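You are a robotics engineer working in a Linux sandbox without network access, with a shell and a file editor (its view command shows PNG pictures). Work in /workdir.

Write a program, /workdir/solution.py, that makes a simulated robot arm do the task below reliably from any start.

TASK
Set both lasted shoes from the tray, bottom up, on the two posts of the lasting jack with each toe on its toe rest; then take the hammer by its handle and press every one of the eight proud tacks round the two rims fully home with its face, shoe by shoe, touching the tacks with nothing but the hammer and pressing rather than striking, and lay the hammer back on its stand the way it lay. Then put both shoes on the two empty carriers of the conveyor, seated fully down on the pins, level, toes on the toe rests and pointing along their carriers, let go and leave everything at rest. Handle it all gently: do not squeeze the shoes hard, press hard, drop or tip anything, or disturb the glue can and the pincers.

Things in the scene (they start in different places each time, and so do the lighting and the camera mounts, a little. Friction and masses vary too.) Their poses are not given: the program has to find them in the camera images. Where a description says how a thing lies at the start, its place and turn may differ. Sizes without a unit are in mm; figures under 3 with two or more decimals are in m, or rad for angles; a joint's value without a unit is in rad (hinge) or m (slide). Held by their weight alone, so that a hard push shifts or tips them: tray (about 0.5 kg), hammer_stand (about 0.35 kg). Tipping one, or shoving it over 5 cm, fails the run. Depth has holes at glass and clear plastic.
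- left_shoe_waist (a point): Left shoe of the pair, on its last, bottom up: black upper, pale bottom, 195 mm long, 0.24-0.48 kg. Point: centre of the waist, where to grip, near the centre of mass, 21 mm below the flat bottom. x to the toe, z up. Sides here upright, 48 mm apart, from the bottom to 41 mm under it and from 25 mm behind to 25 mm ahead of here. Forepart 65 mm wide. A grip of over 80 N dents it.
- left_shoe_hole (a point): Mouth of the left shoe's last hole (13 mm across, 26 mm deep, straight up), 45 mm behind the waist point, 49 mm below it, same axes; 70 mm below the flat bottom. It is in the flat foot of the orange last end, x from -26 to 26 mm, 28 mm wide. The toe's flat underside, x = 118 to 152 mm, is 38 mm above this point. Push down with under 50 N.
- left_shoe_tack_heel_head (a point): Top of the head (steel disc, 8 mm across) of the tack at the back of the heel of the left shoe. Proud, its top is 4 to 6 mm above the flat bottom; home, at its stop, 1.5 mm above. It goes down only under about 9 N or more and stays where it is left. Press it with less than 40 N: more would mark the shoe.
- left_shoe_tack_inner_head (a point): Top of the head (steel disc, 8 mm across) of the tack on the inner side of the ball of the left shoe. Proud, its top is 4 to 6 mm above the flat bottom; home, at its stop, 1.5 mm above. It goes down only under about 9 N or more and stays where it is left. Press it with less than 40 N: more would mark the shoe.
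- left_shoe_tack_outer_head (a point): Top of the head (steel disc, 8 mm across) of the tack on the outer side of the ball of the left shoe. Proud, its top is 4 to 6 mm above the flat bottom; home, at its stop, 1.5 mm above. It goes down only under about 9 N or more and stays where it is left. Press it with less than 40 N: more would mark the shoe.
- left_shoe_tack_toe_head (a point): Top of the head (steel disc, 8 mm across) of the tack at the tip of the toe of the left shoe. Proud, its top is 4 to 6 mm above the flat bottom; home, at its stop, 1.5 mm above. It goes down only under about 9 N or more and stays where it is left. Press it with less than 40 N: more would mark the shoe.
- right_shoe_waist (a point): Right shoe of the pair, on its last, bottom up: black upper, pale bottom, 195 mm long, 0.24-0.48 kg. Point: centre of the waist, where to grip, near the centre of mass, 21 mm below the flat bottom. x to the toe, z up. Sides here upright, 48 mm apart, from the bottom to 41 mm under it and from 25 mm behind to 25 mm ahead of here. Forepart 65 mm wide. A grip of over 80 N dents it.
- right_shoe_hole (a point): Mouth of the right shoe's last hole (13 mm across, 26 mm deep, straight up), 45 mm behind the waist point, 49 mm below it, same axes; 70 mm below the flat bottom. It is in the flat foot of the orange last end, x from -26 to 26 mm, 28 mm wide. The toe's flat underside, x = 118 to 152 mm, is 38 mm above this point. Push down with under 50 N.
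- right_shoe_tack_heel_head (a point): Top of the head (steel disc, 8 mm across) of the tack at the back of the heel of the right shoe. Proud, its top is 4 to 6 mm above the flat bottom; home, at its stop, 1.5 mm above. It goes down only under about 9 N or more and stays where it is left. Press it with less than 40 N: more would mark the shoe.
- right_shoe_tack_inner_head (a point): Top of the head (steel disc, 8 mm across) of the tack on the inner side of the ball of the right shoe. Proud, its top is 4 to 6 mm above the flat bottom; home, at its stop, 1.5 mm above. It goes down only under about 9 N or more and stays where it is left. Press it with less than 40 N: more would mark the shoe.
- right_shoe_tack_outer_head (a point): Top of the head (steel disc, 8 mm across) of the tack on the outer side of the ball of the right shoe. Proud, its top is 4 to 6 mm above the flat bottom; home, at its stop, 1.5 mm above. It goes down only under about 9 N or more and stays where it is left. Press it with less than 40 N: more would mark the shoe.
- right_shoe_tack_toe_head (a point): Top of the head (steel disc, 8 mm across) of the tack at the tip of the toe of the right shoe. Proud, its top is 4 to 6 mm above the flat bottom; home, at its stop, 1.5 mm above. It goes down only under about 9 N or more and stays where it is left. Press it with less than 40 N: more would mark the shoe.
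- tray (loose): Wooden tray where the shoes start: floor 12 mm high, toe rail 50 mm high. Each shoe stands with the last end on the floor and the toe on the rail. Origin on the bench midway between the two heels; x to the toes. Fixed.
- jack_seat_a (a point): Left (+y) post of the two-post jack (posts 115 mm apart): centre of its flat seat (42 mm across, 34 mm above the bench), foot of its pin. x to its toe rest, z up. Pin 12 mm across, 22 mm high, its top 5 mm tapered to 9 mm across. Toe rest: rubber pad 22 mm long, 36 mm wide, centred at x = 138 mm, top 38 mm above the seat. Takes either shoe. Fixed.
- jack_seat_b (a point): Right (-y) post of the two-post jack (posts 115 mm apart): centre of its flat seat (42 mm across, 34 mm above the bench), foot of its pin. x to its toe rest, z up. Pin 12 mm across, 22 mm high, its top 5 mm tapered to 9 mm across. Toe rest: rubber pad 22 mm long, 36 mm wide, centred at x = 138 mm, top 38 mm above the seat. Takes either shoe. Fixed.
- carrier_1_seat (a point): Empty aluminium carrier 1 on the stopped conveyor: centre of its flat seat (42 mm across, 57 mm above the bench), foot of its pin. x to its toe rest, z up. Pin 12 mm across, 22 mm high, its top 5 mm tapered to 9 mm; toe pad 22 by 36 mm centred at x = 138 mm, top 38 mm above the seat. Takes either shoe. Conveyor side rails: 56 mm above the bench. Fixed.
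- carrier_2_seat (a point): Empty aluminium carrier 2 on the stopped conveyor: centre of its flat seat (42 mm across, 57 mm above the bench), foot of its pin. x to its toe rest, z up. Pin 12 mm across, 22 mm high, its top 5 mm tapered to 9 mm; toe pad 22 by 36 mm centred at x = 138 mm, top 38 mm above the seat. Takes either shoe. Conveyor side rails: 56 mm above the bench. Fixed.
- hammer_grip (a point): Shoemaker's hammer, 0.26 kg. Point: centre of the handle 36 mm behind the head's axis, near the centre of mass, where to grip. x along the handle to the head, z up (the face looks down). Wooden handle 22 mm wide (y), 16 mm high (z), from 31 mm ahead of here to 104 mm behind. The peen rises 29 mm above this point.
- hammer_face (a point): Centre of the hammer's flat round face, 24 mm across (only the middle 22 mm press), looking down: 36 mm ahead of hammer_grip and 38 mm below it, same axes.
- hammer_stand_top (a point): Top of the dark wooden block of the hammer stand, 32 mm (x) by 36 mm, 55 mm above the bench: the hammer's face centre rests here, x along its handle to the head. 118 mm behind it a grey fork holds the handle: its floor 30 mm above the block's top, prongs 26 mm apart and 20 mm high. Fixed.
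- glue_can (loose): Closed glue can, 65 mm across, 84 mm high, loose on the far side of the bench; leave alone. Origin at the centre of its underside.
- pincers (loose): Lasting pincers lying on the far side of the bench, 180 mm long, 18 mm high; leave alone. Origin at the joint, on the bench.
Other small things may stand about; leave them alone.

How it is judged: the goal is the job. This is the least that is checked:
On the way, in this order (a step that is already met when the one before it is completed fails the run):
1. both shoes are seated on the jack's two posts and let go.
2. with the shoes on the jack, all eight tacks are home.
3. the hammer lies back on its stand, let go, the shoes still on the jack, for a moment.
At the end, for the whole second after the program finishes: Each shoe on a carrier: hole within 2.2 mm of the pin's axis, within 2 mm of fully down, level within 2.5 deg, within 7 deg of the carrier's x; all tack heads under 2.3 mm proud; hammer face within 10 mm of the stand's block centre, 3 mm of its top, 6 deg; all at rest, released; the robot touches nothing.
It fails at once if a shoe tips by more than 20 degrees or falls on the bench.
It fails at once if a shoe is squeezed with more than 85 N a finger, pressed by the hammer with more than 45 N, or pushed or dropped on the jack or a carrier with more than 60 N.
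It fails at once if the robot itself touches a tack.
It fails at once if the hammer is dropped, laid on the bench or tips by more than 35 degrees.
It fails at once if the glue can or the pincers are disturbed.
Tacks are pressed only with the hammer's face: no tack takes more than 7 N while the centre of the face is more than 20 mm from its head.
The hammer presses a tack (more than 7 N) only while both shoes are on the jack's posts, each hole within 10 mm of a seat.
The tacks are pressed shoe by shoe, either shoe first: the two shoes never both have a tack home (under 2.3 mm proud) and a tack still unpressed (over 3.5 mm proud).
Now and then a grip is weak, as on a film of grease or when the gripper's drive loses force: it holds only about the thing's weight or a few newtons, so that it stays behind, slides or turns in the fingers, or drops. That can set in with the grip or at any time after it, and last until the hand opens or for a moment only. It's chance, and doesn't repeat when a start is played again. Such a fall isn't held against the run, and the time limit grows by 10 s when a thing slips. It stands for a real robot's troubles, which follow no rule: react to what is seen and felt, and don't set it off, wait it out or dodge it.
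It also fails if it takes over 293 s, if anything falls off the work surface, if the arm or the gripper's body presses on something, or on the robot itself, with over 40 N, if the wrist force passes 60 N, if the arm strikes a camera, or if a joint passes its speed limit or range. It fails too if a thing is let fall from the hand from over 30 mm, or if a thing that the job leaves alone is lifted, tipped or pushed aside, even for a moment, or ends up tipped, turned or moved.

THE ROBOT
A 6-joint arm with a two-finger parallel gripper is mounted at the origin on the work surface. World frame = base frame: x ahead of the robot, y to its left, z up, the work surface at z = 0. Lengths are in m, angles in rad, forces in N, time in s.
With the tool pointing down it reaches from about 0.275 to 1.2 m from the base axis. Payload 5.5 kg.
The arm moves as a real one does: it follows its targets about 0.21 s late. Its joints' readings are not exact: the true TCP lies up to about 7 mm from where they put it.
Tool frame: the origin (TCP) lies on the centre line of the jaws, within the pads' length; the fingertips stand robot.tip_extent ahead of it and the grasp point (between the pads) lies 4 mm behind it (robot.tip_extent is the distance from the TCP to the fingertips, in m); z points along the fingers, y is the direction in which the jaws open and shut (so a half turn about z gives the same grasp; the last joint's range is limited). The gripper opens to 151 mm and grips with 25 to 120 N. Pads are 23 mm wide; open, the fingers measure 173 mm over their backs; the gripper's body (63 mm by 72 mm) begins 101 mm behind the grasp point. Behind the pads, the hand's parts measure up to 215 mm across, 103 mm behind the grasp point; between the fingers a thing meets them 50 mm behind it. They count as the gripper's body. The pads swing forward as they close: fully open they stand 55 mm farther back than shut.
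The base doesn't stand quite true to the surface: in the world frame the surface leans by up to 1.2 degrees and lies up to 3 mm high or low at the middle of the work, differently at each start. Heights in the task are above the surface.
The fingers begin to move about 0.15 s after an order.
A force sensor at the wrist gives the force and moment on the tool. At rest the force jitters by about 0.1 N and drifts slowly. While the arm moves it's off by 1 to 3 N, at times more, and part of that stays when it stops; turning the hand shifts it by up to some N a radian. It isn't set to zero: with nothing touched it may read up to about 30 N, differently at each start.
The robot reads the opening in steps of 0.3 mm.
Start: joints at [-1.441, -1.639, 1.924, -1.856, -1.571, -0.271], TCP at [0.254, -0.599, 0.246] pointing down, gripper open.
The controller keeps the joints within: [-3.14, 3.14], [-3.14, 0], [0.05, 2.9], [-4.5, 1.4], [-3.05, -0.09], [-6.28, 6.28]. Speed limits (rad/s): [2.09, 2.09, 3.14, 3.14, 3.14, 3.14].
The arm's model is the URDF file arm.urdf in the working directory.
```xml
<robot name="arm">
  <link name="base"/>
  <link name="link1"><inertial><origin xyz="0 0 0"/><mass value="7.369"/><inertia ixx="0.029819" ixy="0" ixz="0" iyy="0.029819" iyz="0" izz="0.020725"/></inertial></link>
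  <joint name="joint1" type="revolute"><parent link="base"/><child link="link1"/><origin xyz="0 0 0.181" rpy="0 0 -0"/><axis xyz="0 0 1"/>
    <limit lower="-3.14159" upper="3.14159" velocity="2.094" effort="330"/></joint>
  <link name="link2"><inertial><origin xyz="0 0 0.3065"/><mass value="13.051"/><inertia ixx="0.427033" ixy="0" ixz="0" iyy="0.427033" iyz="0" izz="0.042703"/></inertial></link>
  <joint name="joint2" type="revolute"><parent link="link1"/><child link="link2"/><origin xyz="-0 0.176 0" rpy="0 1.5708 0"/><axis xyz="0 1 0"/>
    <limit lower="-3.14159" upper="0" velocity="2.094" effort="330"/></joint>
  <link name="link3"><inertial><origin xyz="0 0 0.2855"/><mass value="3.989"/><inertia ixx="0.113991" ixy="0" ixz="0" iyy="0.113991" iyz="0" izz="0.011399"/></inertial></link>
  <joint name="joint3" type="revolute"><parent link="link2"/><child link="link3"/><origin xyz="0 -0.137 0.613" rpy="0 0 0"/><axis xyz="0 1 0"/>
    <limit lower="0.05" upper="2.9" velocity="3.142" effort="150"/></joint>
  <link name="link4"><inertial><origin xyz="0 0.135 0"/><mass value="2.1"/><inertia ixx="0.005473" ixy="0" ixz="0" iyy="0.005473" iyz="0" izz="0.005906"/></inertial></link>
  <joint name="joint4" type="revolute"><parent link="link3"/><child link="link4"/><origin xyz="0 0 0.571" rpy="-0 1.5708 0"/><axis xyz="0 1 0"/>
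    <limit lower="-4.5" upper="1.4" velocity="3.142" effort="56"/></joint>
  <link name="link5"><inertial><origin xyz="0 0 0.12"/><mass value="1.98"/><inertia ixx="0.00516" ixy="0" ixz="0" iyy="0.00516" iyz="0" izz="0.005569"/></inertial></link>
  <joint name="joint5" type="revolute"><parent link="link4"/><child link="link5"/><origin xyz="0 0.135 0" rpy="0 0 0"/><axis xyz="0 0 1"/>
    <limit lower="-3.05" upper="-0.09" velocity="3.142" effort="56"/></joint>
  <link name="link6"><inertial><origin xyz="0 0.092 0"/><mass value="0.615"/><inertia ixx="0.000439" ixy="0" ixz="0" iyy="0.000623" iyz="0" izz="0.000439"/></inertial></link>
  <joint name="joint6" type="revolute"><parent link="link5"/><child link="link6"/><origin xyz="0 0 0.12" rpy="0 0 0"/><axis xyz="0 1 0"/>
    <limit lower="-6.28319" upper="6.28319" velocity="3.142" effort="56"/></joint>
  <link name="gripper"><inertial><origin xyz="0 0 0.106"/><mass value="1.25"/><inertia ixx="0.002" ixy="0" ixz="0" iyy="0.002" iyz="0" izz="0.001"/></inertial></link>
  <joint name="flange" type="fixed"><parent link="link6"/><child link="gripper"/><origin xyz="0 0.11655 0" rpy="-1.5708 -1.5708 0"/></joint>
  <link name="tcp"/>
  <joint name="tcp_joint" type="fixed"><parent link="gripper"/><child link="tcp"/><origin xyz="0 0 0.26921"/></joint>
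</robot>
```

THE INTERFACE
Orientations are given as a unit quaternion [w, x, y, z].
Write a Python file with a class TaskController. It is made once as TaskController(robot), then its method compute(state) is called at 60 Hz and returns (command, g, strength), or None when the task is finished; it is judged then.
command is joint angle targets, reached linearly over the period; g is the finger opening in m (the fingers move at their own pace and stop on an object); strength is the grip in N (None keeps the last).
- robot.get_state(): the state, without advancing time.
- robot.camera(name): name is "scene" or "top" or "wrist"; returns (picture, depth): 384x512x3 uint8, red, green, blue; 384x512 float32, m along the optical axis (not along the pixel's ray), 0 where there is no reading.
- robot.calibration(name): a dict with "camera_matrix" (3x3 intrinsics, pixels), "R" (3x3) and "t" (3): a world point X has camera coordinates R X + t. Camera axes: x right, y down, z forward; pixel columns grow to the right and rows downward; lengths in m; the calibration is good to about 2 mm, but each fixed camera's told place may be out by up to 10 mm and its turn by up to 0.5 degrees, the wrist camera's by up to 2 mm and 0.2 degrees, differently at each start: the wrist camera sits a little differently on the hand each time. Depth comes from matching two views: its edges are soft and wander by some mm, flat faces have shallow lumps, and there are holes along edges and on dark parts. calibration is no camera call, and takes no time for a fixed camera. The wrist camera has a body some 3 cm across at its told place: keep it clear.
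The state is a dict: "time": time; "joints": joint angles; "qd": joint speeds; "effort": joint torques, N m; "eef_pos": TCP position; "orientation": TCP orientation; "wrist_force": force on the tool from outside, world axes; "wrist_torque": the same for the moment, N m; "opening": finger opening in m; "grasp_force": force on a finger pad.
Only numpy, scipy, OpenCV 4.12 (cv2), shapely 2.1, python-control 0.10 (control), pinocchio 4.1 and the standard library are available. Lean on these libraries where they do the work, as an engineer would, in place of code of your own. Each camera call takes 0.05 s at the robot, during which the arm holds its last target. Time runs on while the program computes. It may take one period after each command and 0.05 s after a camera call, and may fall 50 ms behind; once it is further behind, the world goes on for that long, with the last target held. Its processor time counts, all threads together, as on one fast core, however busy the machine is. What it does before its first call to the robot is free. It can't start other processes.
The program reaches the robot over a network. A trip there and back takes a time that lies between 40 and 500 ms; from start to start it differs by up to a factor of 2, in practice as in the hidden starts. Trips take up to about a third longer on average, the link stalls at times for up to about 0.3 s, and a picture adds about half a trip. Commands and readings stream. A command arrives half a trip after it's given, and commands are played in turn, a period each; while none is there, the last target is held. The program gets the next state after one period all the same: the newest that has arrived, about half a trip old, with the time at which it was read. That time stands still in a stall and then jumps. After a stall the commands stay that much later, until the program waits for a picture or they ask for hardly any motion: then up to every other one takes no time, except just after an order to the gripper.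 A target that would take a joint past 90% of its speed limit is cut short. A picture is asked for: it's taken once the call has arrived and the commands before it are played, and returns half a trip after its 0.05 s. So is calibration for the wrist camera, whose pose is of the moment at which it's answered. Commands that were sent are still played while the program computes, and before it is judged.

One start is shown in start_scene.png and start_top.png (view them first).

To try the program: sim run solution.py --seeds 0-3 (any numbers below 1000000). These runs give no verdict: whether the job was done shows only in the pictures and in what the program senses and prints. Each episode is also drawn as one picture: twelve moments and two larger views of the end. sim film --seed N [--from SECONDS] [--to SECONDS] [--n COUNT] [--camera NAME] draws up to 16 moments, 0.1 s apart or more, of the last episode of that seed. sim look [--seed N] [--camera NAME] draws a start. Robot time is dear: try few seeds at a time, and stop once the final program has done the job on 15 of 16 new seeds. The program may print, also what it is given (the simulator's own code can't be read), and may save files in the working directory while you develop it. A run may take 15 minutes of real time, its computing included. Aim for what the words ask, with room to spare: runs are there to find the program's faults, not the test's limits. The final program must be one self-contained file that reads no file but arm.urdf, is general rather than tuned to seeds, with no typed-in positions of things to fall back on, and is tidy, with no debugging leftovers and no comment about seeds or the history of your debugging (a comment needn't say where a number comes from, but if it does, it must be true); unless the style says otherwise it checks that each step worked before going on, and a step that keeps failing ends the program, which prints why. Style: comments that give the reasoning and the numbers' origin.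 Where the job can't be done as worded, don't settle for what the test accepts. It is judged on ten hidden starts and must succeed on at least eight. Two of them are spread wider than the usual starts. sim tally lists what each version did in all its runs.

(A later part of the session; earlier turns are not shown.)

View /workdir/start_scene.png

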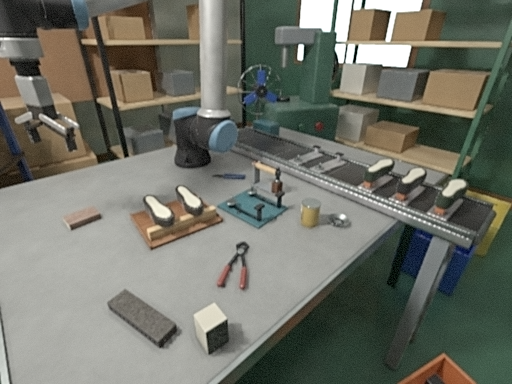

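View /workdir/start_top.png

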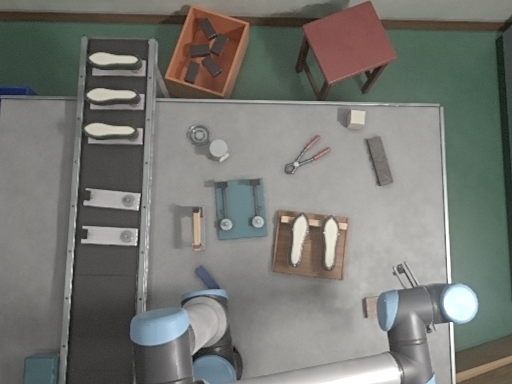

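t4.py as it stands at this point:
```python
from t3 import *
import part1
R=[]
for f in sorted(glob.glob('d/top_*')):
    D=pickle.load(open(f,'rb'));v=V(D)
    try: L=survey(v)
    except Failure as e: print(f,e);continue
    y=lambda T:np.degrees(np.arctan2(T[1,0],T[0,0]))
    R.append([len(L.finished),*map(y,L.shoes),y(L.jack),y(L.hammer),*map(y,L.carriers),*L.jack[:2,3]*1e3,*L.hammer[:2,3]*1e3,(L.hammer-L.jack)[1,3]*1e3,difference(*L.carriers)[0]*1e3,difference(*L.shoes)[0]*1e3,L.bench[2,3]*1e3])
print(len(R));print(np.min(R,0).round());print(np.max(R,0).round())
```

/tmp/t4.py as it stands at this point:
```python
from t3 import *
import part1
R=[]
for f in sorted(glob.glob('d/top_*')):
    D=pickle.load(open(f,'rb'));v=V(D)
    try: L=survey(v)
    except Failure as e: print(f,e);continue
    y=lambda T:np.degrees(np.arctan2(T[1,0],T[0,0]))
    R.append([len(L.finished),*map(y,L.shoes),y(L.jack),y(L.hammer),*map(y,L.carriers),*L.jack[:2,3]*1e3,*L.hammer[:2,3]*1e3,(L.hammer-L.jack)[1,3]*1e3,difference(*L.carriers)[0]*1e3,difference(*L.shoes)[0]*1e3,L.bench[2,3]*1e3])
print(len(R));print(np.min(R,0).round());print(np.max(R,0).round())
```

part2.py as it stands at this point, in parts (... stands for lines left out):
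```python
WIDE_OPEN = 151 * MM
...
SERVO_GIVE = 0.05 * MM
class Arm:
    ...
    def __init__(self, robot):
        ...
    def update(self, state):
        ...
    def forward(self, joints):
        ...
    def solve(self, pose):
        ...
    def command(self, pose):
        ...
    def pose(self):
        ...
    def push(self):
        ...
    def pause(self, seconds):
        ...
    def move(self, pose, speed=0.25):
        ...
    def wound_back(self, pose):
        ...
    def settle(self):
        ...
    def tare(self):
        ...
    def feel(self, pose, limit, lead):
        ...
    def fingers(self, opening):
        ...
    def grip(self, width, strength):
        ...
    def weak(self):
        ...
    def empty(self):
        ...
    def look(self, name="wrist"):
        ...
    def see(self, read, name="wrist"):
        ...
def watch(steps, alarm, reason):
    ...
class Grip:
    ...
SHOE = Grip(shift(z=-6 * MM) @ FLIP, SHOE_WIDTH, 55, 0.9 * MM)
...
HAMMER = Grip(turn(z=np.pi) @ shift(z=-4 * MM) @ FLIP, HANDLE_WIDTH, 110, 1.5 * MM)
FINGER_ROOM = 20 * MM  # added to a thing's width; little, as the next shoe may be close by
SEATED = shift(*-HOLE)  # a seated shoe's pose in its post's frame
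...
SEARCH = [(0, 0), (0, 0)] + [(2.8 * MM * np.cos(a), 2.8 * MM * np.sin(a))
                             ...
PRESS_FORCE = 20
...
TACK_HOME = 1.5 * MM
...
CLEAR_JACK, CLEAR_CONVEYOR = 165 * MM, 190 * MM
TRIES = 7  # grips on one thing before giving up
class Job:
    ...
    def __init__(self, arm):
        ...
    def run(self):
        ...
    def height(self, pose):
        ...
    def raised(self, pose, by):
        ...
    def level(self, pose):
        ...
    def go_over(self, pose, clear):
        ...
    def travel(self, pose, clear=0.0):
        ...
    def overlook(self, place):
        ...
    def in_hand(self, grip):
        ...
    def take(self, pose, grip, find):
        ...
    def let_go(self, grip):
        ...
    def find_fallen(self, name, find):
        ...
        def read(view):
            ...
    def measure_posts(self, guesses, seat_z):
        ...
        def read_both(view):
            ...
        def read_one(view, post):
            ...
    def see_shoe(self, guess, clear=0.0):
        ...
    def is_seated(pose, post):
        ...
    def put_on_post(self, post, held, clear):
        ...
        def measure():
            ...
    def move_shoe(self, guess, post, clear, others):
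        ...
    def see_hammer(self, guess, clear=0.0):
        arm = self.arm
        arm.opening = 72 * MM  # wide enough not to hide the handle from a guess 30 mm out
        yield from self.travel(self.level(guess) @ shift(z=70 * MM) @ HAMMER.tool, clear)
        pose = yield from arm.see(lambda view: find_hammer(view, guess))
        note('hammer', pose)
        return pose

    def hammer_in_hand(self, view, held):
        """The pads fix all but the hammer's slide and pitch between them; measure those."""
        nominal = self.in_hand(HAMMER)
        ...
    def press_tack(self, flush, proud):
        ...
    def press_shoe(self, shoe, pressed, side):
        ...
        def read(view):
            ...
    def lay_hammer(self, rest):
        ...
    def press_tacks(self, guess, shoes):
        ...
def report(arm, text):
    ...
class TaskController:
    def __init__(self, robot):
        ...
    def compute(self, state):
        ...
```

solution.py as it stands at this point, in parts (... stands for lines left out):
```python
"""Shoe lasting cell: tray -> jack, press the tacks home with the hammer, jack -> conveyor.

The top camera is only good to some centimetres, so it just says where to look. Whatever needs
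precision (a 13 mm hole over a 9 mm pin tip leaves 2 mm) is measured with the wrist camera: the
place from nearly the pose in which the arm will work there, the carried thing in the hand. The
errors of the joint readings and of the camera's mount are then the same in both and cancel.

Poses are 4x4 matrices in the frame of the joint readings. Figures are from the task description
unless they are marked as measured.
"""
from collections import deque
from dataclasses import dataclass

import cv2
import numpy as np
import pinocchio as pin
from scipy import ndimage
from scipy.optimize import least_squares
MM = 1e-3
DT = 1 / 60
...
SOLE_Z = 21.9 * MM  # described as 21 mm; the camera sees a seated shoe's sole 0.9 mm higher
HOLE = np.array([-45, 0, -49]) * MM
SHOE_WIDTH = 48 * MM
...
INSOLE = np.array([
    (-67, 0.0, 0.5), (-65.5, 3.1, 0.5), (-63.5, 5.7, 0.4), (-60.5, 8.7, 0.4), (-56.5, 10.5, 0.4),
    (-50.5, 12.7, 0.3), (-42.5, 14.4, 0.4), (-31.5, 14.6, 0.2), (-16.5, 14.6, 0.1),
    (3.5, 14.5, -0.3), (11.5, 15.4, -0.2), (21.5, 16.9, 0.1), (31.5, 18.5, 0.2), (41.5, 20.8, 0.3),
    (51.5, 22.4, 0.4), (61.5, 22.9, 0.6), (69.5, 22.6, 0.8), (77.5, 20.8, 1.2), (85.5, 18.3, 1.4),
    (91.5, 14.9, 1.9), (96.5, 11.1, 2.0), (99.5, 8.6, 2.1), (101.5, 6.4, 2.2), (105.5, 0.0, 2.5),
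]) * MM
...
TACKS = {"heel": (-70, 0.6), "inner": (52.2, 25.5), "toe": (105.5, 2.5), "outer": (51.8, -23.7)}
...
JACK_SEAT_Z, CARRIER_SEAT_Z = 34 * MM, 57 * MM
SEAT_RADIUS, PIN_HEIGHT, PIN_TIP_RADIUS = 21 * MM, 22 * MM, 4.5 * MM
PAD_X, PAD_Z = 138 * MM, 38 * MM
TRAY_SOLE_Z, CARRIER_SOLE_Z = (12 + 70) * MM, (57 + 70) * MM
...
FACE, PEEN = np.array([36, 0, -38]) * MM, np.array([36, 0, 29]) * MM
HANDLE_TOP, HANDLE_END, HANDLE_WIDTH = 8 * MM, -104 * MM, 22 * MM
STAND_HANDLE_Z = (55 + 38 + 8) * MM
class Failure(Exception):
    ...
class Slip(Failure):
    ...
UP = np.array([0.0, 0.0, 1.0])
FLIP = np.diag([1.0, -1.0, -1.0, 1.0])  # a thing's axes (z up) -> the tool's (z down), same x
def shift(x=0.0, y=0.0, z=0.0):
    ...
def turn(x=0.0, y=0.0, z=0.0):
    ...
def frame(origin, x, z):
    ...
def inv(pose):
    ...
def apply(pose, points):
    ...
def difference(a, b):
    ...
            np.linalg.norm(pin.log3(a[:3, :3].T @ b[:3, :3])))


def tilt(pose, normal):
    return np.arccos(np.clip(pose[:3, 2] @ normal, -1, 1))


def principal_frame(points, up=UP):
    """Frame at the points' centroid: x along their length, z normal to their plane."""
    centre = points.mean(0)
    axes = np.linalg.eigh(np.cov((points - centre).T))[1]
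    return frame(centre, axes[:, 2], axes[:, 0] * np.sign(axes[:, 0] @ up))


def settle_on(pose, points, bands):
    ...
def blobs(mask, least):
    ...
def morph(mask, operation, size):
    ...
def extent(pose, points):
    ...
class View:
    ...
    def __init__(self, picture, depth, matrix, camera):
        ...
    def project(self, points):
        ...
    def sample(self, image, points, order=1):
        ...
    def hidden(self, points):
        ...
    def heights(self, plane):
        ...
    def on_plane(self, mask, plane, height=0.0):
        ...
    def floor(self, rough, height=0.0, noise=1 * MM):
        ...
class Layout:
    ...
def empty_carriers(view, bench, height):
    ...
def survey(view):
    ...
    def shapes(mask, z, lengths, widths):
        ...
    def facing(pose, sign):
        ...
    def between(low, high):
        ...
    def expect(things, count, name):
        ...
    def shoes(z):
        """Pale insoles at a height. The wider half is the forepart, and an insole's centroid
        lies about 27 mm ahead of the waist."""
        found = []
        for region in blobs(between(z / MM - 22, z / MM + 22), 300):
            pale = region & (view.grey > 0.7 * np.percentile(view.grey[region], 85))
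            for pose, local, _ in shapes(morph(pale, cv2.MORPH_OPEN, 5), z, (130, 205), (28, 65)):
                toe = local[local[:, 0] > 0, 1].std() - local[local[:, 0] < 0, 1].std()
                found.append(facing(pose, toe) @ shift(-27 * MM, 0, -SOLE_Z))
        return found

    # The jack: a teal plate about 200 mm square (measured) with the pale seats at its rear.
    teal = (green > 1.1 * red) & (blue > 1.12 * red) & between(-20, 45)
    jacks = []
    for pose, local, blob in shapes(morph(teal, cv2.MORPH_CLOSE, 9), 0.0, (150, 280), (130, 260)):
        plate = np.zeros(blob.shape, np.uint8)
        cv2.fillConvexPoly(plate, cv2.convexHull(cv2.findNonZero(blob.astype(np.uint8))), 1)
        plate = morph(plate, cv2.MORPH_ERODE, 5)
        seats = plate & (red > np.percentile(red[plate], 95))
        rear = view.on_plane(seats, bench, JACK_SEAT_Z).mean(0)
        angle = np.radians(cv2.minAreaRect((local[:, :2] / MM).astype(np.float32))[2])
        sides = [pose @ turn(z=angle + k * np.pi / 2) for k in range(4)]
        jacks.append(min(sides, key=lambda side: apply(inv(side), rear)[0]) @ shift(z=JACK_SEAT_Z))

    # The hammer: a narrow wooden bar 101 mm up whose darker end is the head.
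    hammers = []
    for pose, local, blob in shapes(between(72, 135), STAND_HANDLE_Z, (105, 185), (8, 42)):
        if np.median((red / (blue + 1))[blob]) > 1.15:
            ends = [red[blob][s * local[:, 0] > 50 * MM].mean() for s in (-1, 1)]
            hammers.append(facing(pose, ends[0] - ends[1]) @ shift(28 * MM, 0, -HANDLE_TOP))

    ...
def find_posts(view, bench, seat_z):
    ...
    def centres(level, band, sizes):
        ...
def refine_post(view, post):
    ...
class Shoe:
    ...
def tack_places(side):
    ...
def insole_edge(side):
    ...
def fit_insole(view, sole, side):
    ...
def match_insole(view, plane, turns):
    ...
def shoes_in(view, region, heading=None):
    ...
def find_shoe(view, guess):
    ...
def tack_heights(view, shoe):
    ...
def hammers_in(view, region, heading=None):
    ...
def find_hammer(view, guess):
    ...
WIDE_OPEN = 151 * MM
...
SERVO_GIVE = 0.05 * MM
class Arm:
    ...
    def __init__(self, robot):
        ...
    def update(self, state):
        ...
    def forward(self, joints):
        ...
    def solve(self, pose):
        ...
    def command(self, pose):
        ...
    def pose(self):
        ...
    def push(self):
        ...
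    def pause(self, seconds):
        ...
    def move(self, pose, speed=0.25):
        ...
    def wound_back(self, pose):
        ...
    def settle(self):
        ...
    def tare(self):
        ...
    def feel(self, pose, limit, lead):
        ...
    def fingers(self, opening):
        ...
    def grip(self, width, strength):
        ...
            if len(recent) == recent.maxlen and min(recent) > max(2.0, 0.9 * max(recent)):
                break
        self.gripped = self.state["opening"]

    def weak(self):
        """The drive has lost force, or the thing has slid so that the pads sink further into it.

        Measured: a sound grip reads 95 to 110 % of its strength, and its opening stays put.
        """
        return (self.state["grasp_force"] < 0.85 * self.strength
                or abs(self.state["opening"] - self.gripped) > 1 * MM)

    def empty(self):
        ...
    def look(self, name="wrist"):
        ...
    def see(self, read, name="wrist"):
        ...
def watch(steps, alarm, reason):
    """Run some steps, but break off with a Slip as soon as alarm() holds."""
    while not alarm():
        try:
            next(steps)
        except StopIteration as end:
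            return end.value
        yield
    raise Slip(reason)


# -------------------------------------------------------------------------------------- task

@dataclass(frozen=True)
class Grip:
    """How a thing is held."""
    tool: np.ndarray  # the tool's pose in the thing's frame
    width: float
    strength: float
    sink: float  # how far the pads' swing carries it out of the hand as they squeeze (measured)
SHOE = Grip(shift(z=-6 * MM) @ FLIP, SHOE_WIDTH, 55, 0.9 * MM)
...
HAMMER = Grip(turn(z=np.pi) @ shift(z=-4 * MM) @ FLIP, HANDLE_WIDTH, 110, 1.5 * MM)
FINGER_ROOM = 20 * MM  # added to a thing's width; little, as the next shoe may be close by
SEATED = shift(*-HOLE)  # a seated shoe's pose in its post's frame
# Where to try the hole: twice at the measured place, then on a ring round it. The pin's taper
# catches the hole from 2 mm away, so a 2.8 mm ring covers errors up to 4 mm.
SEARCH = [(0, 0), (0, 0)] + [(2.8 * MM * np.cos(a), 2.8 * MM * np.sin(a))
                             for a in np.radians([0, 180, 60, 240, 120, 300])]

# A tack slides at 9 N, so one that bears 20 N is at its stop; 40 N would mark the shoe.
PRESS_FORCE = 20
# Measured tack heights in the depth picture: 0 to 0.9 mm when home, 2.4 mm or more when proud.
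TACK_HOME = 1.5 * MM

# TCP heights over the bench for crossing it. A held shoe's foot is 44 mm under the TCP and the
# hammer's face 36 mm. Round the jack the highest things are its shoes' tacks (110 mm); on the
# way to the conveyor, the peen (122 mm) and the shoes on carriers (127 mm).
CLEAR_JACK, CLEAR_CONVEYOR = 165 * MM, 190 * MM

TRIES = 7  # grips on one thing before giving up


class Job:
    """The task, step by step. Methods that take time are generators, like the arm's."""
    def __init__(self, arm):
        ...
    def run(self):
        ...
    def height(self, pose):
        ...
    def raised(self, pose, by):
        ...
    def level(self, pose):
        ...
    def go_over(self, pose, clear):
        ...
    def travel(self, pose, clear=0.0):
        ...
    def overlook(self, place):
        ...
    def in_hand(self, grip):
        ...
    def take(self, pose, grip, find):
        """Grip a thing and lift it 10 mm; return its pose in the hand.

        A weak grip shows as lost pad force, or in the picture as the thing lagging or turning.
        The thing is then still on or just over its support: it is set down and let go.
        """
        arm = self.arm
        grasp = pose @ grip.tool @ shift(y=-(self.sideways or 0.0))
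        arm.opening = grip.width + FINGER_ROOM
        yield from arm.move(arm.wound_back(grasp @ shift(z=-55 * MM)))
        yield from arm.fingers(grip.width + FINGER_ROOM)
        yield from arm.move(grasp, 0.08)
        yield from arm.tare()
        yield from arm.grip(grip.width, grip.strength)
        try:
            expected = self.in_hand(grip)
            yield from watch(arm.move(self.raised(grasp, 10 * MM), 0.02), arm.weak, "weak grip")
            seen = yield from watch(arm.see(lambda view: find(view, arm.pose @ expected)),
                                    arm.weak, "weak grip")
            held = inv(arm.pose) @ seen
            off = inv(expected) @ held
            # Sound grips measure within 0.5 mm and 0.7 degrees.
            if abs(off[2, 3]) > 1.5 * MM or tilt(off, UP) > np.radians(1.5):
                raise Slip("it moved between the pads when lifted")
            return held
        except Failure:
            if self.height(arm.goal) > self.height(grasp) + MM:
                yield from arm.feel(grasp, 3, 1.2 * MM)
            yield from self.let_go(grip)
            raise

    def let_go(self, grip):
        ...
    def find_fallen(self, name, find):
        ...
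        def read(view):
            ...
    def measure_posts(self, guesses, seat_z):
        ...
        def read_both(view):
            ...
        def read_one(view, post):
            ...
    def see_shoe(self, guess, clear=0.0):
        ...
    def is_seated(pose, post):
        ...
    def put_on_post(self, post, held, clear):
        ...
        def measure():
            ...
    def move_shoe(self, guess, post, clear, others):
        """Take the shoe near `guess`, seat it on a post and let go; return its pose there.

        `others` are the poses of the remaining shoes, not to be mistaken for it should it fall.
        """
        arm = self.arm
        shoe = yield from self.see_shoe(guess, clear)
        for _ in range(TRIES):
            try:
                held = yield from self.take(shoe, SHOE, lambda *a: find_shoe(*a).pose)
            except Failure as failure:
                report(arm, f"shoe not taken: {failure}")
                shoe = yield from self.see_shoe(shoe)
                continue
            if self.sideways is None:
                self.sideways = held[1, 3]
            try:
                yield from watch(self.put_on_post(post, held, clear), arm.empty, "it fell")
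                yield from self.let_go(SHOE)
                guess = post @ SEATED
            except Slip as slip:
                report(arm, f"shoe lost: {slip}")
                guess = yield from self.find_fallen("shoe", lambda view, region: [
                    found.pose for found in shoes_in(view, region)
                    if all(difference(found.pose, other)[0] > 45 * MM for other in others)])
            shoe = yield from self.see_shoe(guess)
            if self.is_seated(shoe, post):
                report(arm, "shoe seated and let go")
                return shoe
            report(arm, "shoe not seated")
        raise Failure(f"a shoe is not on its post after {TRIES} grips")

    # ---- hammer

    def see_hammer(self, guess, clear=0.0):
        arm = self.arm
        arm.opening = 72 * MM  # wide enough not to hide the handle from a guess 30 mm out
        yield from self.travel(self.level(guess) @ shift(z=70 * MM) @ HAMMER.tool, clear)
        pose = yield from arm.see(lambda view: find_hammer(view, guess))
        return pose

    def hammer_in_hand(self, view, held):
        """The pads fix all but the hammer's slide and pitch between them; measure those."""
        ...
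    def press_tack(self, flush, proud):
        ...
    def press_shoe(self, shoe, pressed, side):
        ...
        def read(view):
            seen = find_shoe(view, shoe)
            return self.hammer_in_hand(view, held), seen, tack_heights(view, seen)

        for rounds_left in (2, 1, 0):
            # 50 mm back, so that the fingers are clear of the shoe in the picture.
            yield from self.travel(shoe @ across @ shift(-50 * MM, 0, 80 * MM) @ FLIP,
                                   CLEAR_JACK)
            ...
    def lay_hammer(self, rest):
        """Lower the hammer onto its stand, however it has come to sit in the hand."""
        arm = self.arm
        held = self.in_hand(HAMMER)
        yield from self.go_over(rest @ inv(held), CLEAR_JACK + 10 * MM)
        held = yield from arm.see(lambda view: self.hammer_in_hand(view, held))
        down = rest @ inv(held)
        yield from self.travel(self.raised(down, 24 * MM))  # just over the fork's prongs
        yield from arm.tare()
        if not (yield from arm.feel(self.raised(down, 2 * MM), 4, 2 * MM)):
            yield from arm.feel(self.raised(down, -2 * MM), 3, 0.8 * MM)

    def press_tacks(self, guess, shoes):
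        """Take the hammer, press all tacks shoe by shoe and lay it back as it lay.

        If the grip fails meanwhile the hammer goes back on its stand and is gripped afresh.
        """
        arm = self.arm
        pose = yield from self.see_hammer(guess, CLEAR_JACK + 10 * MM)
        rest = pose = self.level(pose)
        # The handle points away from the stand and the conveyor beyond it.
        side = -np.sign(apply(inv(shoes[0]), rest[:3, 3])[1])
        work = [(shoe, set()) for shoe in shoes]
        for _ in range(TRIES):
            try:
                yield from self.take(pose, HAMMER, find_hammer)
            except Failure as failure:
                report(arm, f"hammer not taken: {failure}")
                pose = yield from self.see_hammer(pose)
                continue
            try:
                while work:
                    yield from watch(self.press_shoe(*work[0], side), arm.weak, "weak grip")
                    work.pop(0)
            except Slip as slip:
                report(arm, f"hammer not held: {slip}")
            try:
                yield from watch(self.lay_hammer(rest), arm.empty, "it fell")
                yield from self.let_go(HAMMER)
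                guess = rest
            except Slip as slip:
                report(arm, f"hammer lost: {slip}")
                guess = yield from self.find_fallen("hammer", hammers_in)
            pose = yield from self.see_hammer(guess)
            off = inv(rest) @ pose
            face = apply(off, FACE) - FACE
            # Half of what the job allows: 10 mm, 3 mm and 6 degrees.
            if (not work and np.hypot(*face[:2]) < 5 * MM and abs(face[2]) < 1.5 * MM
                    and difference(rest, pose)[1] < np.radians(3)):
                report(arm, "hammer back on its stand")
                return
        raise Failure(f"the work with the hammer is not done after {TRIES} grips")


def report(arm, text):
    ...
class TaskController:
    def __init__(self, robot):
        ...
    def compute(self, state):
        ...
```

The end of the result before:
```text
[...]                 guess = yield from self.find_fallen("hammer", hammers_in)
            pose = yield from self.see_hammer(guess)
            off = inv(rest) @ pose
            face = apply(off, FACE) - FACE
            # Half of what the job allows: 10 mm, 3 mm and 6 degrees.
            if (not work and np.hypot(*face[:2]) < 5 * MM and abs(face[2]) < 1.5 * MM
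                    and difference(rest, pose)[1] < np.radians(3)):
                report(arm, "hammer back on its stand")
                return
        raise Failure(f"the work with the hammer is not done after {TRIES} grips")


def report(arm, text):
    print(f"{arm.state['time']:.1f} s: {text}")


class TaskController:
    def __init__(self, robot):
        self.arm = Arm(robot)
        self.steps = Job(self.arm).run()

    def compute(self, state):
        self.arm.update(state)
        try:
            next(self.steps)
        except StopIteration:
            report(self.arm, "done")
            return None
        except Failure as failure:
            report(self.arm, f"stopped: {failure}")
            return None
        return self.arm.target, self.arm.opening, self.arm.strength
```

```bash
cd /workdir; python - <<'E'
def sub(s,a,b):
    assert s.count(a)==1,a
    return s.replace(a,b)
s=open('part1.py').read()
s=sub(s,'''Figures are from the task description
unless they are marked as measured.''','''Dimensions of things are from the task
description unless they are marked as measured; thresholds are set round those figures.''')
s=sub(s,"def principal_frame(points, up=UP):","def principal_frame(points):")
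s=sub(s,"axes[:, 0] * np.sign(axes[:, 0] @ up))","axes[:, 0] * np.sign(axes[2, 0]))")
s=sub(s,"z normal to their plane.","z up from their plane.")
s=sub(s,"lies about 27 mm ahead of the waist.","lies 34 mm ahead of the waist (measured).")
s=sub(s,"shift(-27 * MM, 0, -SOLE_Z)","shift(-34 * MM, 0, -SOLE_Z)")
s=sub(s,"a teal plate about 200 mm square (measured)","a teal plate, about 210 by 170 mm (measured),")
s=sub(s,"whose darker end is the head.","whose darker end is the head. The grip point is\n    # about 28 mm ahead of the bar's middle.")
open('part1.py','w').write(s)
s=open('part2.py').read()
s=sub(s,'''            # Sound grips measure within 0.5 mm and 0.7 degrees.
            if abs(off[2, 3]) > 1.5 * MM or tilt(off, UP) > np.radians(1.5):''','''            # In a sound grip the height measures within 0.5 mm and the pitch within 0.5 degrees.
            if abs(off[2, 3]) > 1.5 * MM or abs(off[2, 0]) > np.radians(1.5):''')
s=sub(s,"# how far the pads' swing carries it out of the hand as they squeeze (measured)","# how much farther out of the hand it hangs once lifted (measured)")
s=sub(s,"reads 95 to 110 % of its strength","reads its full strength or more")
s=sub(s,"0 to 0.9 mm when home","under 1 mm when home")
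s=sub(s,'''    def see_hammer(self, guess, clear=0.0):
        arm = self.arm
''','''    def see_hammer(self, guess, clear=0.0):
        """Look at the hammer from 70 mm over its handle, a little back so that the end shows."""
        arm = self.arm
''')
s=sub(s,"self.level(guess) @ shift(z=70 * MM) @ HAMMER.tool","self.level(guess) @ shift(-10 * MM, 0, 70 * MM) @ HAMMER.tool")
s=sub(s,'''        note('hammer', pose)
        return pose
''','''        note('hammer', pose)
        # So narrow a face gives its roll only to a degree or so: nearly level means level.
        if tilt(pose, self.bench[:3, 2]) < np.radians(2.5):
            return self.level(pose)
        return pose
''')
s=sub(s,'''        pose = yield from self.see_hammer(guess, CLEAR_JACK + 10 * MM)
        rest = pose = self.level(pose)
''','''        pose = yield from self.see_hammer(guess, CLEAR_HAMMER)
        # Once more from squarely above it: this pose is the one to lay it back in.
        rest = pose = self.level((yield from self.see_hammer(pose)))
''')
s=sub(s,"rest @ inv(held), CLEAR_JACK + 10 * MM)","rest @ inv(held), CLEAR_HAMMER)")
s=sub(s,'''# hammer's face 36 mm. Round the jack the highest things are its shoes' tacks (110 mm); on the
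# way to the conveyor, the peen (122 mm) and the shoes on carriers (127 mm).
CLEAR_JACK, CLEAR_CONVEYOR = 165 * MM, 190 * MM''','''# hammer's face 36 mm, or more after a slip. Round the jack the highest things are its shoes'
# tacks (110 mm); farther on, the peen (122 mm) and the shoes on carriers (127 mm).
CLEAR_JACK, CLEAR_HAMMER, CLEAR_CONVEYOR = 165 * MM, 175 * MM, 190 * MM''')
s=sub(s,"lambda *a: find_shoe(*a).pose)","\n                                            lambda view, near: find_shoe(view, near).pose)").replace("SHOE, \n","SHOE,\n")
s=sub(s,'''shift(-50 * MM, 0, 80 * MM) @ FLIP,
                                   CLEAR_JACK)''','''shift(-50 * MM, 0, 80 * MM) @ FLIP, CLEAR_JACK)''')
s=sub(s,"# Half of what the job allows: 10 mm, 3 mm and 6 degrees.","# Half of the 10 mm, 3 mm and 6 degrees that the job allows.")
open('part2.py','w').write(s)
E
cat part1.py part2.py | grep -v "^ *note(" > solution.py; awk 'length>100' solution.py; sed -n '/^class Arm/,/^class Job/p' solution.py | head -260; python t4.py; time sim run solution.py --seeds 200-207
```

```text
class Arm:
    """Cartesian moves, gripper and cameras. Methods that take time are generators which yield
    once a control period; `target`, `opening` and `strength` then hold the command."""

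    def __init__(self, robot):
        self.robot = robot
        self.model = pin.buildModelFromUrdf("arm.urdf")
        self.data = self.model.createData()
        self.tcp = self.model.getFrameId("tcp")
        self.state = self.target = self.goal = self.mount = None
        self.opening, self.strength, self.gripped = WIDE_OPEN, None, None
        self.forces = deque(maxlen=10)
        self.zero = np.zeros(3)

    def update(self, state):
        self.state = state
        self.forces.append(np.array(state["wrist_force"]))
        if self.target is None:
            self.target = np.array(state["joints"], float)
            self.goal = self.forward(self.target)

    def forward(self, joints):
        pin.framesForwardKinematics(self.model, self.data, np.asarray(joints, float))
        return self.data.oMf[self.tcp].homogeneous.copy()

    def solve(self, pose):
        """Joint angles by short Newton steps from the present ones, so on the same branch."""
        joints = self.target
        for _ in range(60):
            now = self.forward(joints)
            error = np.r_[pose[:3, 3] - now[:3, 3], pin.log3(pose[:3, :3] @ now[:3, :3].T)]
            if np.abs(error).max() < 1e-6:
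                return joints
            jacobian = pin.computeFrameJacobian(self.model, self.data, joints, self.tcp,
                                                pin.LOCAL_WORLD_ALIGNED)
            step = np.linalg.solve(jacobian, error)
            joints = joints + step / max(1.0, np.abs(step).max() / 0.2)
        raise Failure(f"the arm cannot reach {pose[:3, 3].round(3)}")

    def command(self, pose):
        joints = self.solve(pose)
        if ((joints < self.model.lowerPositionLimit)
                | (joints > self.model.upperPositionLimit)).any():
            raise Failure(f"a joint would leave its range at {pose[:3, 3].round(3)}")
        self.target, self.goal = joints, pose

    @property
    def pose(self):
        return self.forward(self.state["joints"])

    @property
    def push(self):
        """Upward force on the hand since the last tare, over three readings."""
        return np.mean(list(self.forces)[-3:], axis=0)[2] - self.zero[2]

    def pause(self, seconds):
        for _ in range(round(seconds / DT)):
            yield

    def move(self, pose, speed=0.25):
        """Straight minimum-jerk move at this mean speed (the peak is 1.9 times as much)."""
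        start = self.goal
        step = pose[:3, 3] - start[:3, 3]
        change = pose[:3, :3] @ start[:3, :3].T
        spin = np.arctan2(change[1, 0] - change[0, 1], change[0, 0] + change[1, 1])
        # A large turn about the vertical goes the long way if it would wind up the last joint.
        if abs(spin) > 1 and not -5.5 < self.target[5] - spin < 2.5:
            spin -= np.sign(spin) * 2 * np.pi
        lean = pin.log3(start[:3, :3].T @ turn(z=-spin)[:3, :3] @ pose[:3, :3])
        length, angle = np.linalg.norm(step), abs(spin) + np.linalg.norm(lean)
        # Turns average 1 rad/s at most; the roots keep accelerations to 1.2 m/s^2 and 6 rad/s^2.
        seconds = max(length / speed, angle, 2.2 * np.sqrt(length), np.sqrt(angle), DT)
        for u in np.linspace(0, 1, int(np.ceil(seconds / DT)) + 1)[1:]:
            share = u ** 3 * (10 - 15 * u + 6 * u * u)
            now = turn(z=spin * share) @ start @ turn(*lean * share)
            now[:3, 3] = start[:3, 3] + step * share
            self.command(now)
            yield

    def wound_back(self, pose):
        """A pose from which joints 1, 5 and 6 all turn forwards to reach the given one.

        The joints have play (1.5 mm measured at the TCP, so about 0.003 rad) that their readings
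        do not show. Arriving always from here, and from above for joints 2 to 4, takes it up the
        same way every time.
        """
        return self.forward(self.solve(pose) - 0.007 * np.array([1, 0, 0, 0, 1, 1]))

    def settle(self):
        """Wait until the readings show that the arm has caught up and stands still."""
        for _ in range(round(2 / DT)):
            distance, angle = difference(self.pose, self.goal)
            if distance < 1 * MM and angle < 0.004 and np.abs(self.state["qd"]).max() < 0.004:
                return
            yield

    def tare(self):
        """Zero the wrist force at rest: its offset changes with every move."""
        yield from self.settle()
        yield from self.pause(self.forces.maxlen * DT)
        self.zero = np.mean(self.forces, axis=0)

    def feel(self, pose, limit, lead):
        """Creep down to a pose, or until the hand meets `limit` newtons; True in that case.

        Readings come late and so do commands, so the command is never let run more than `lead`
        ahead of the last reading. That bounds the overshoot however slow the network is, stalls
        included. Measured per millimetre of lead: up to 10 N on a tack or a pin's tip, and up to
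        25 N on a seat, where the pin keeps the arm from giving way sideways.
        """
        start = self.goal
        length = np.linalg.norm(pose[:3, 3] - start[:3, 3])
        way = (pose[:3, 3] - start[:3, 3]) / length
        sent, waited = 0.0, 0.0
        while waited < 1.5:
            reached = (self.pose[:3, 3] - start[:3, 3]) @ way + SERVO_GIVE * max(self.push, 0.0)
            if self.push > limit:
                self.command(shift(*way * min(sent, reached)) @ start)
                return True
            if reached > length - 0.2 * MM:
                break
            step = np.clip(min(reached + lead, length) - sent, 0, 0.025 * DT)
            sent += step
            waited = waited + DT if step < 0.002 * MM else 0.0
            self.command(shift(*way * sent) @ start)
            yield
        return False

    def fingers(self, opening):
        """Open the fingers (or narrow them, short of a grip) and wait until they are there."""
        self.opening = opening
        for _ in range(round(4 / DT)):
            if abs(self.state["opening"] - opening) < 2 * MM:
                return
            yield
        raise Failure("the fingers do not reach the opening they were given")

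    def grip(self, width, strength):
        """Close on something of this width and wait until the pads' force is steady."""
        self.strength = strength
        # Left to themselves the fingers close at 150 mm/s (measured), which knocks the thing.
        while self.opening > width - 8 * MM:
            self.opening -= (0.15 if self.opening > width + 8 * MM else 0.04) * DT
            yield
        self.opening = 0.0
        recent = deque(maxlen=20)
        for _ in range(round(2 / DT)):
            yield
            recent.append(self.state["grasp_force"])
            if len(recent) == recent.maxlen and min(recent) > max(2.0, 0.9 * max(recent)):
                break
        self.gripped = self.state["opening"]

    def weak(self):
        """The drive has lost force, or the thing has slid so that the pads sink further into it.

        Measured: a sound grip reads its full strength or more, and its opening stays put.
        """
        return (self.state["grasp_force"] < 0.85 * self.strength
                or abs(self.state["opening"] - self.gripped) > 1 * MM)

    def empty(self):
        """Nothing between the pads: even half out of them the handle keeps them 13 mm apart."""
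        return self.state["opening"] < 5 * MM

    def look(self, name="wrist"):
        yield from self.settle()
        picture, depth = self.robot.camera(name)
        if name != "wrist" or self.mount is None:
            told = self.robot.calibration(name)
            camera = np.eye(4)
            camera[:3] = np.c_[told["R"], told["t"]]
            camera, matrix = inv(camera), np.array(told["camera_matrix"])
            if name != "wrist":
                return View(picture, depth, matrix, camera)
            # Asked for only once, as it costs a round trip: the camera is fixed to the hand.
            self.mount = inv(self.forward(self.robot.get_state()["joints"])) @ camera, matrix
        self.update(self.robot.get_state())
        return View(picture, depth, self.mount[1], self.pose @ self.mount[0])

    def see(self, read, name="wrist"):
        """Return read(picture), with up to two more pictures if the noise in one defeats it."""
        for _ in range(2):
            try:
                return read((yield from self.look(name)))
            except Failure:
                yield
        return read((yield from self.look(name)))


def watch(steps, alarm, reason):
    """Run some steps, but break off with a Slip as soon as alarm() holds."""
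    while not alarm():
        try:
            next(steps)
        except StopIteration as end:
            return end.value
        yield
    raise Slip(reason)


# -------------------------------------------------------------------------------------- task

@dataclass(frozen=True)
class Grip:
    """How a thing is held."""
    tool: np.ndarray  # the tool's pose in the thing's frame
    width: float
    strength: float
    sink: float  # how much farther out of the hand it hangs once lifted (measured)


# The pads' centre is about 7 mm behind the TCP at this opening, which puts it at the waist
# point, with the camera over the forepart. 55 N leaves room under the 80 N that dents a shoe.
SHOE = Grip(shift(z=-6 * MM) @ FLIP, SHOE_WIDTH, 55, 0.9 * MM)
# The camera looks along the handle, whose flat top shows any slip. The grip is hard because a
# press acts 36 mm from the pads and tries to turn the hammer between them.
HAMMER = Grip(turn(z=np.pi) @ shift(z=-4 * MM) @ FLIP, HANDLE_WIDTH, 110, 1.5 * MM)
FINGER_ROOM = 20 * MM  # added to a thing's width; little, as the next shoe may be close by

SEATED = shift(*-HOLE)  # a seated shoe's pose in its post's frame
# Where to try the hole: twice at the measured place, then on a ring round it. The pin's taper
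# catches the hole from 2 mm away, so a 2.8 mm ring covers errors up to 4 mm.
SEARCH = [(0, 0), (0, 0)] + [(2.8 * MM * np.cos(a), 2.8 * MM * np.sin(a))
                             for a in np.radians([0, 180, 60, 240, 120, 300])]

# A tack slides at 9 N, so one that bears 20 N is at its stop; 40 N would mark the shoe.
PRESS_FORCE = 20
# Measured tack heights in the depth picture: under 1 mm when home, 2.4 mm or more when proud.
TACK_HOME = 1.5 * MM

# TCP heights over the bench for crossing it. A held shoe's foot is 44 mm under the TCP and the
# hammer's face 36 mm, or more after a slip. Round the jack the highest things are its shoes'
# tacks (110 mm); farther on, the peen (122 mm) and the shoes on carriers (127 mm).
CLEAR_JACK, CLEAR_HAMMER, CLEAR_CONVEYOR = 165 * MM, 175 * MM, 190 * MM

TRIES = 7  # grips on one thing before giving up


class Job:
48
[   3.  -35.  -39.   -6.   -7.  -90.  -96.  473. -158.  412.   35.   16.   85.  101.  -15.]
[  3.  26.  30.   7.   5.  96.  96. 698.  79. 669. 206. 302. 220. 126.  17.]
seed 200: ran (183.96 s, 3.88 s of it while the program computed)
  peaks (forces smoothed over 0.04 s; joint_speed as a share of its limit): {'wrist_N': 22.22, 'joint_speed': 0.75}
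  printed:
    31.2 s: shoe seated and let go
    52.6 s: shoe seated and let go
    92.3 s: a shoe's tacks are home, the highest at 0.2 mm
    120.7 s: a shoe's tacks are home, the highest at 0.6 mm
    132.1 s: hammer back on its stand
    160.8 s: shoe seated and let go
    182.5 s: shoe seated and let go
    182.5 s: done
seed 201: ran (179.84 s, 4.25 s of it while the program computed)
  peaks (forces smoothed over 0.04 s; joint_speed as a share of its limit): {'wrist_N': 22.46, 'joint_speed': 0.68}
  printed:
    29.9 s: shoe seated and let go
    50.6 s: shoe seated and let go
    89.8 s: a shoe's tacks are home, the highest at 0.6 mm
    117.3 s: a shoe's tacks are home, the highest at 0.7 mm
    128.5 s: hammer back on its stand
    158.0 s: shoe seated and let go
    178.4 s: shoe seated and let go
    178.4 s: done
seed 202: ran (180.49 s, 3.92 s of it while the program computed)
  peaks (forces smoothed over 0.04 s; joint_speed as a share of its limit): {'wrist_N': 22.14, 'joint_speed': 0.67}
  printed:
    29.9 s: shoe seated and let go
    50.9 s: shoe seated and let go
    89.9 s: a shoe's tacks are home, the highest at 0.7 mm
    117.7 s: a shoe's tacks are home, the highest at 0.6 mm
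    128.8 s: hammer back on its stand
    158.1 s: shoe seated and let go
    179.1 s: shoe seated and let go
    179.1 s: done
seed 203: ran (173.47 s, 3.82 s of it while the program computed)
  peaks (forces smoothed over 0.04 s; joint_speed as a share of its limit): {'wrist_N': 21.75, 'joint_speed': 0.7}
  printed:
    30.7 s: shoe seated and let go
    53.2 s: shoe seated and let go
    88.6 s: a shoe's tacks are home, the highest at 0.8 mm
    113.4 s: a shoe's tacks are home, the highest at 0.7 mm
    123.6 s: hammer back on its stand
    150.5 s: shoe seated and let go
    172.1 s: shoe seated and let go
    172.1 s: done
seed 204: ran (195.82 s, 3.92 s of it while the program computed)
  peaks (forces smoothed over 0.04 s; joint_speed as a share of its limit): {'wrist_N': 21.09, 'joint_speed': 0.69}
  printed:
    28.6 s: shoe seated and let go
    48.6 s: shoe seated and let go
    62.0 s: hammer not held: weak grip
    76.3 s: hammer not taken: weak grip
    109.5 s: a shoe's tacks are home, the highest at 0.7 mm
    136.1 s: a shoe's tacks are home, the highest at 0.6 mm
    146.7 s: hammer back on its stand
    174.2 s: shoe seated and let go
    194.4 s: shoe seated and let go
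    194.4 s: done
seed 205: ran (211.87 s, 4.25 s of it while the program computed)
  peaks (forces smoothed over 0.04 s; joint_speed as a share of its limit): {'wrist_N': 24.91, 'joint_speed': 0.74}
  printed:
    30.7 s: shoe seated and let go
    52.7 s: shoe seated and let go
    63.3 s: hammer not taken: weak grip
    74.2 s: hammer not held: weak grip
    120.2 s: a shoe's tacks are home, the highest at 0.5 mm
    149.4 s: a shoe's tacks are home, the highest at 0.6 mm
    160.7 s: hammer back on its stand
    188.9 s: shoe seated and let go
    210.4 s: shoe seated and let go
    210.4 s: done
seed 206: ran (188.33 s, 3.95 s of it while the program computed)
  peaks (forces smoothed over 0.04 s; joint_speed as a share of its limit): {'wrist_N': 23.52, 'joint_speed': 0.71}
  printed:
    30.2 s: shoe seated and let go
    52.7 s: shoe seated and let go
    93.4 s: a shoe's tacks are home, the highest at 0.3 mm
    122.3 s: a shoe's tacks are home, the highest at 0.4 mm
    134.2 s: hammer back on its stand
    164.2 s: shoe seated and let go
    186.9 s: shoe seated and let go
    186.9 s: done
seed 207: ran (171.88 s, 3.83 s of it while the program computed)
  peaks (forces smoothed over 0.04 s; joint_speed as a share of its limit): {'wrist_N': 22.08, 'joint_speed': 0.79}
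  printed:
    28.1 s: shoe seated and let go
    47.4 s: shoe seated and let go
    85.8 s: a shoe's tacks are home, the highest at 0.7 mm
    112.5 s: a shoe's tacks are home, the highest at 0.4 mm
    123.1 s: hammer back on its stand
    150.1 s: shoe seated and let go
    170.5 s: shoe seated and let go
    170.5 s: done
seed 200 drawn, picture: /workdir/pics/film_80_200.png
seed 201 drawn, picture: /workdir/pics/film_80_201.png
seed 202 drawn, picture: /workdir/pics/film_80_202.png
seed 203 drawn, picture: /workdir/pics/film_80_203.png
seed 204 drawn, picture: /workdir/pics/film_80_204.png
seed 205 drawn, picture: /workdir/pics/film_80_205.png
seed 206 drawn, picture: /workdir/pics/film_80_206.png
seed 207 drawn, picture: /workdir/pics/film_80_207.png
8 run

real	11m56.235s
user	0m0.027s
sys	0m0.012s
```

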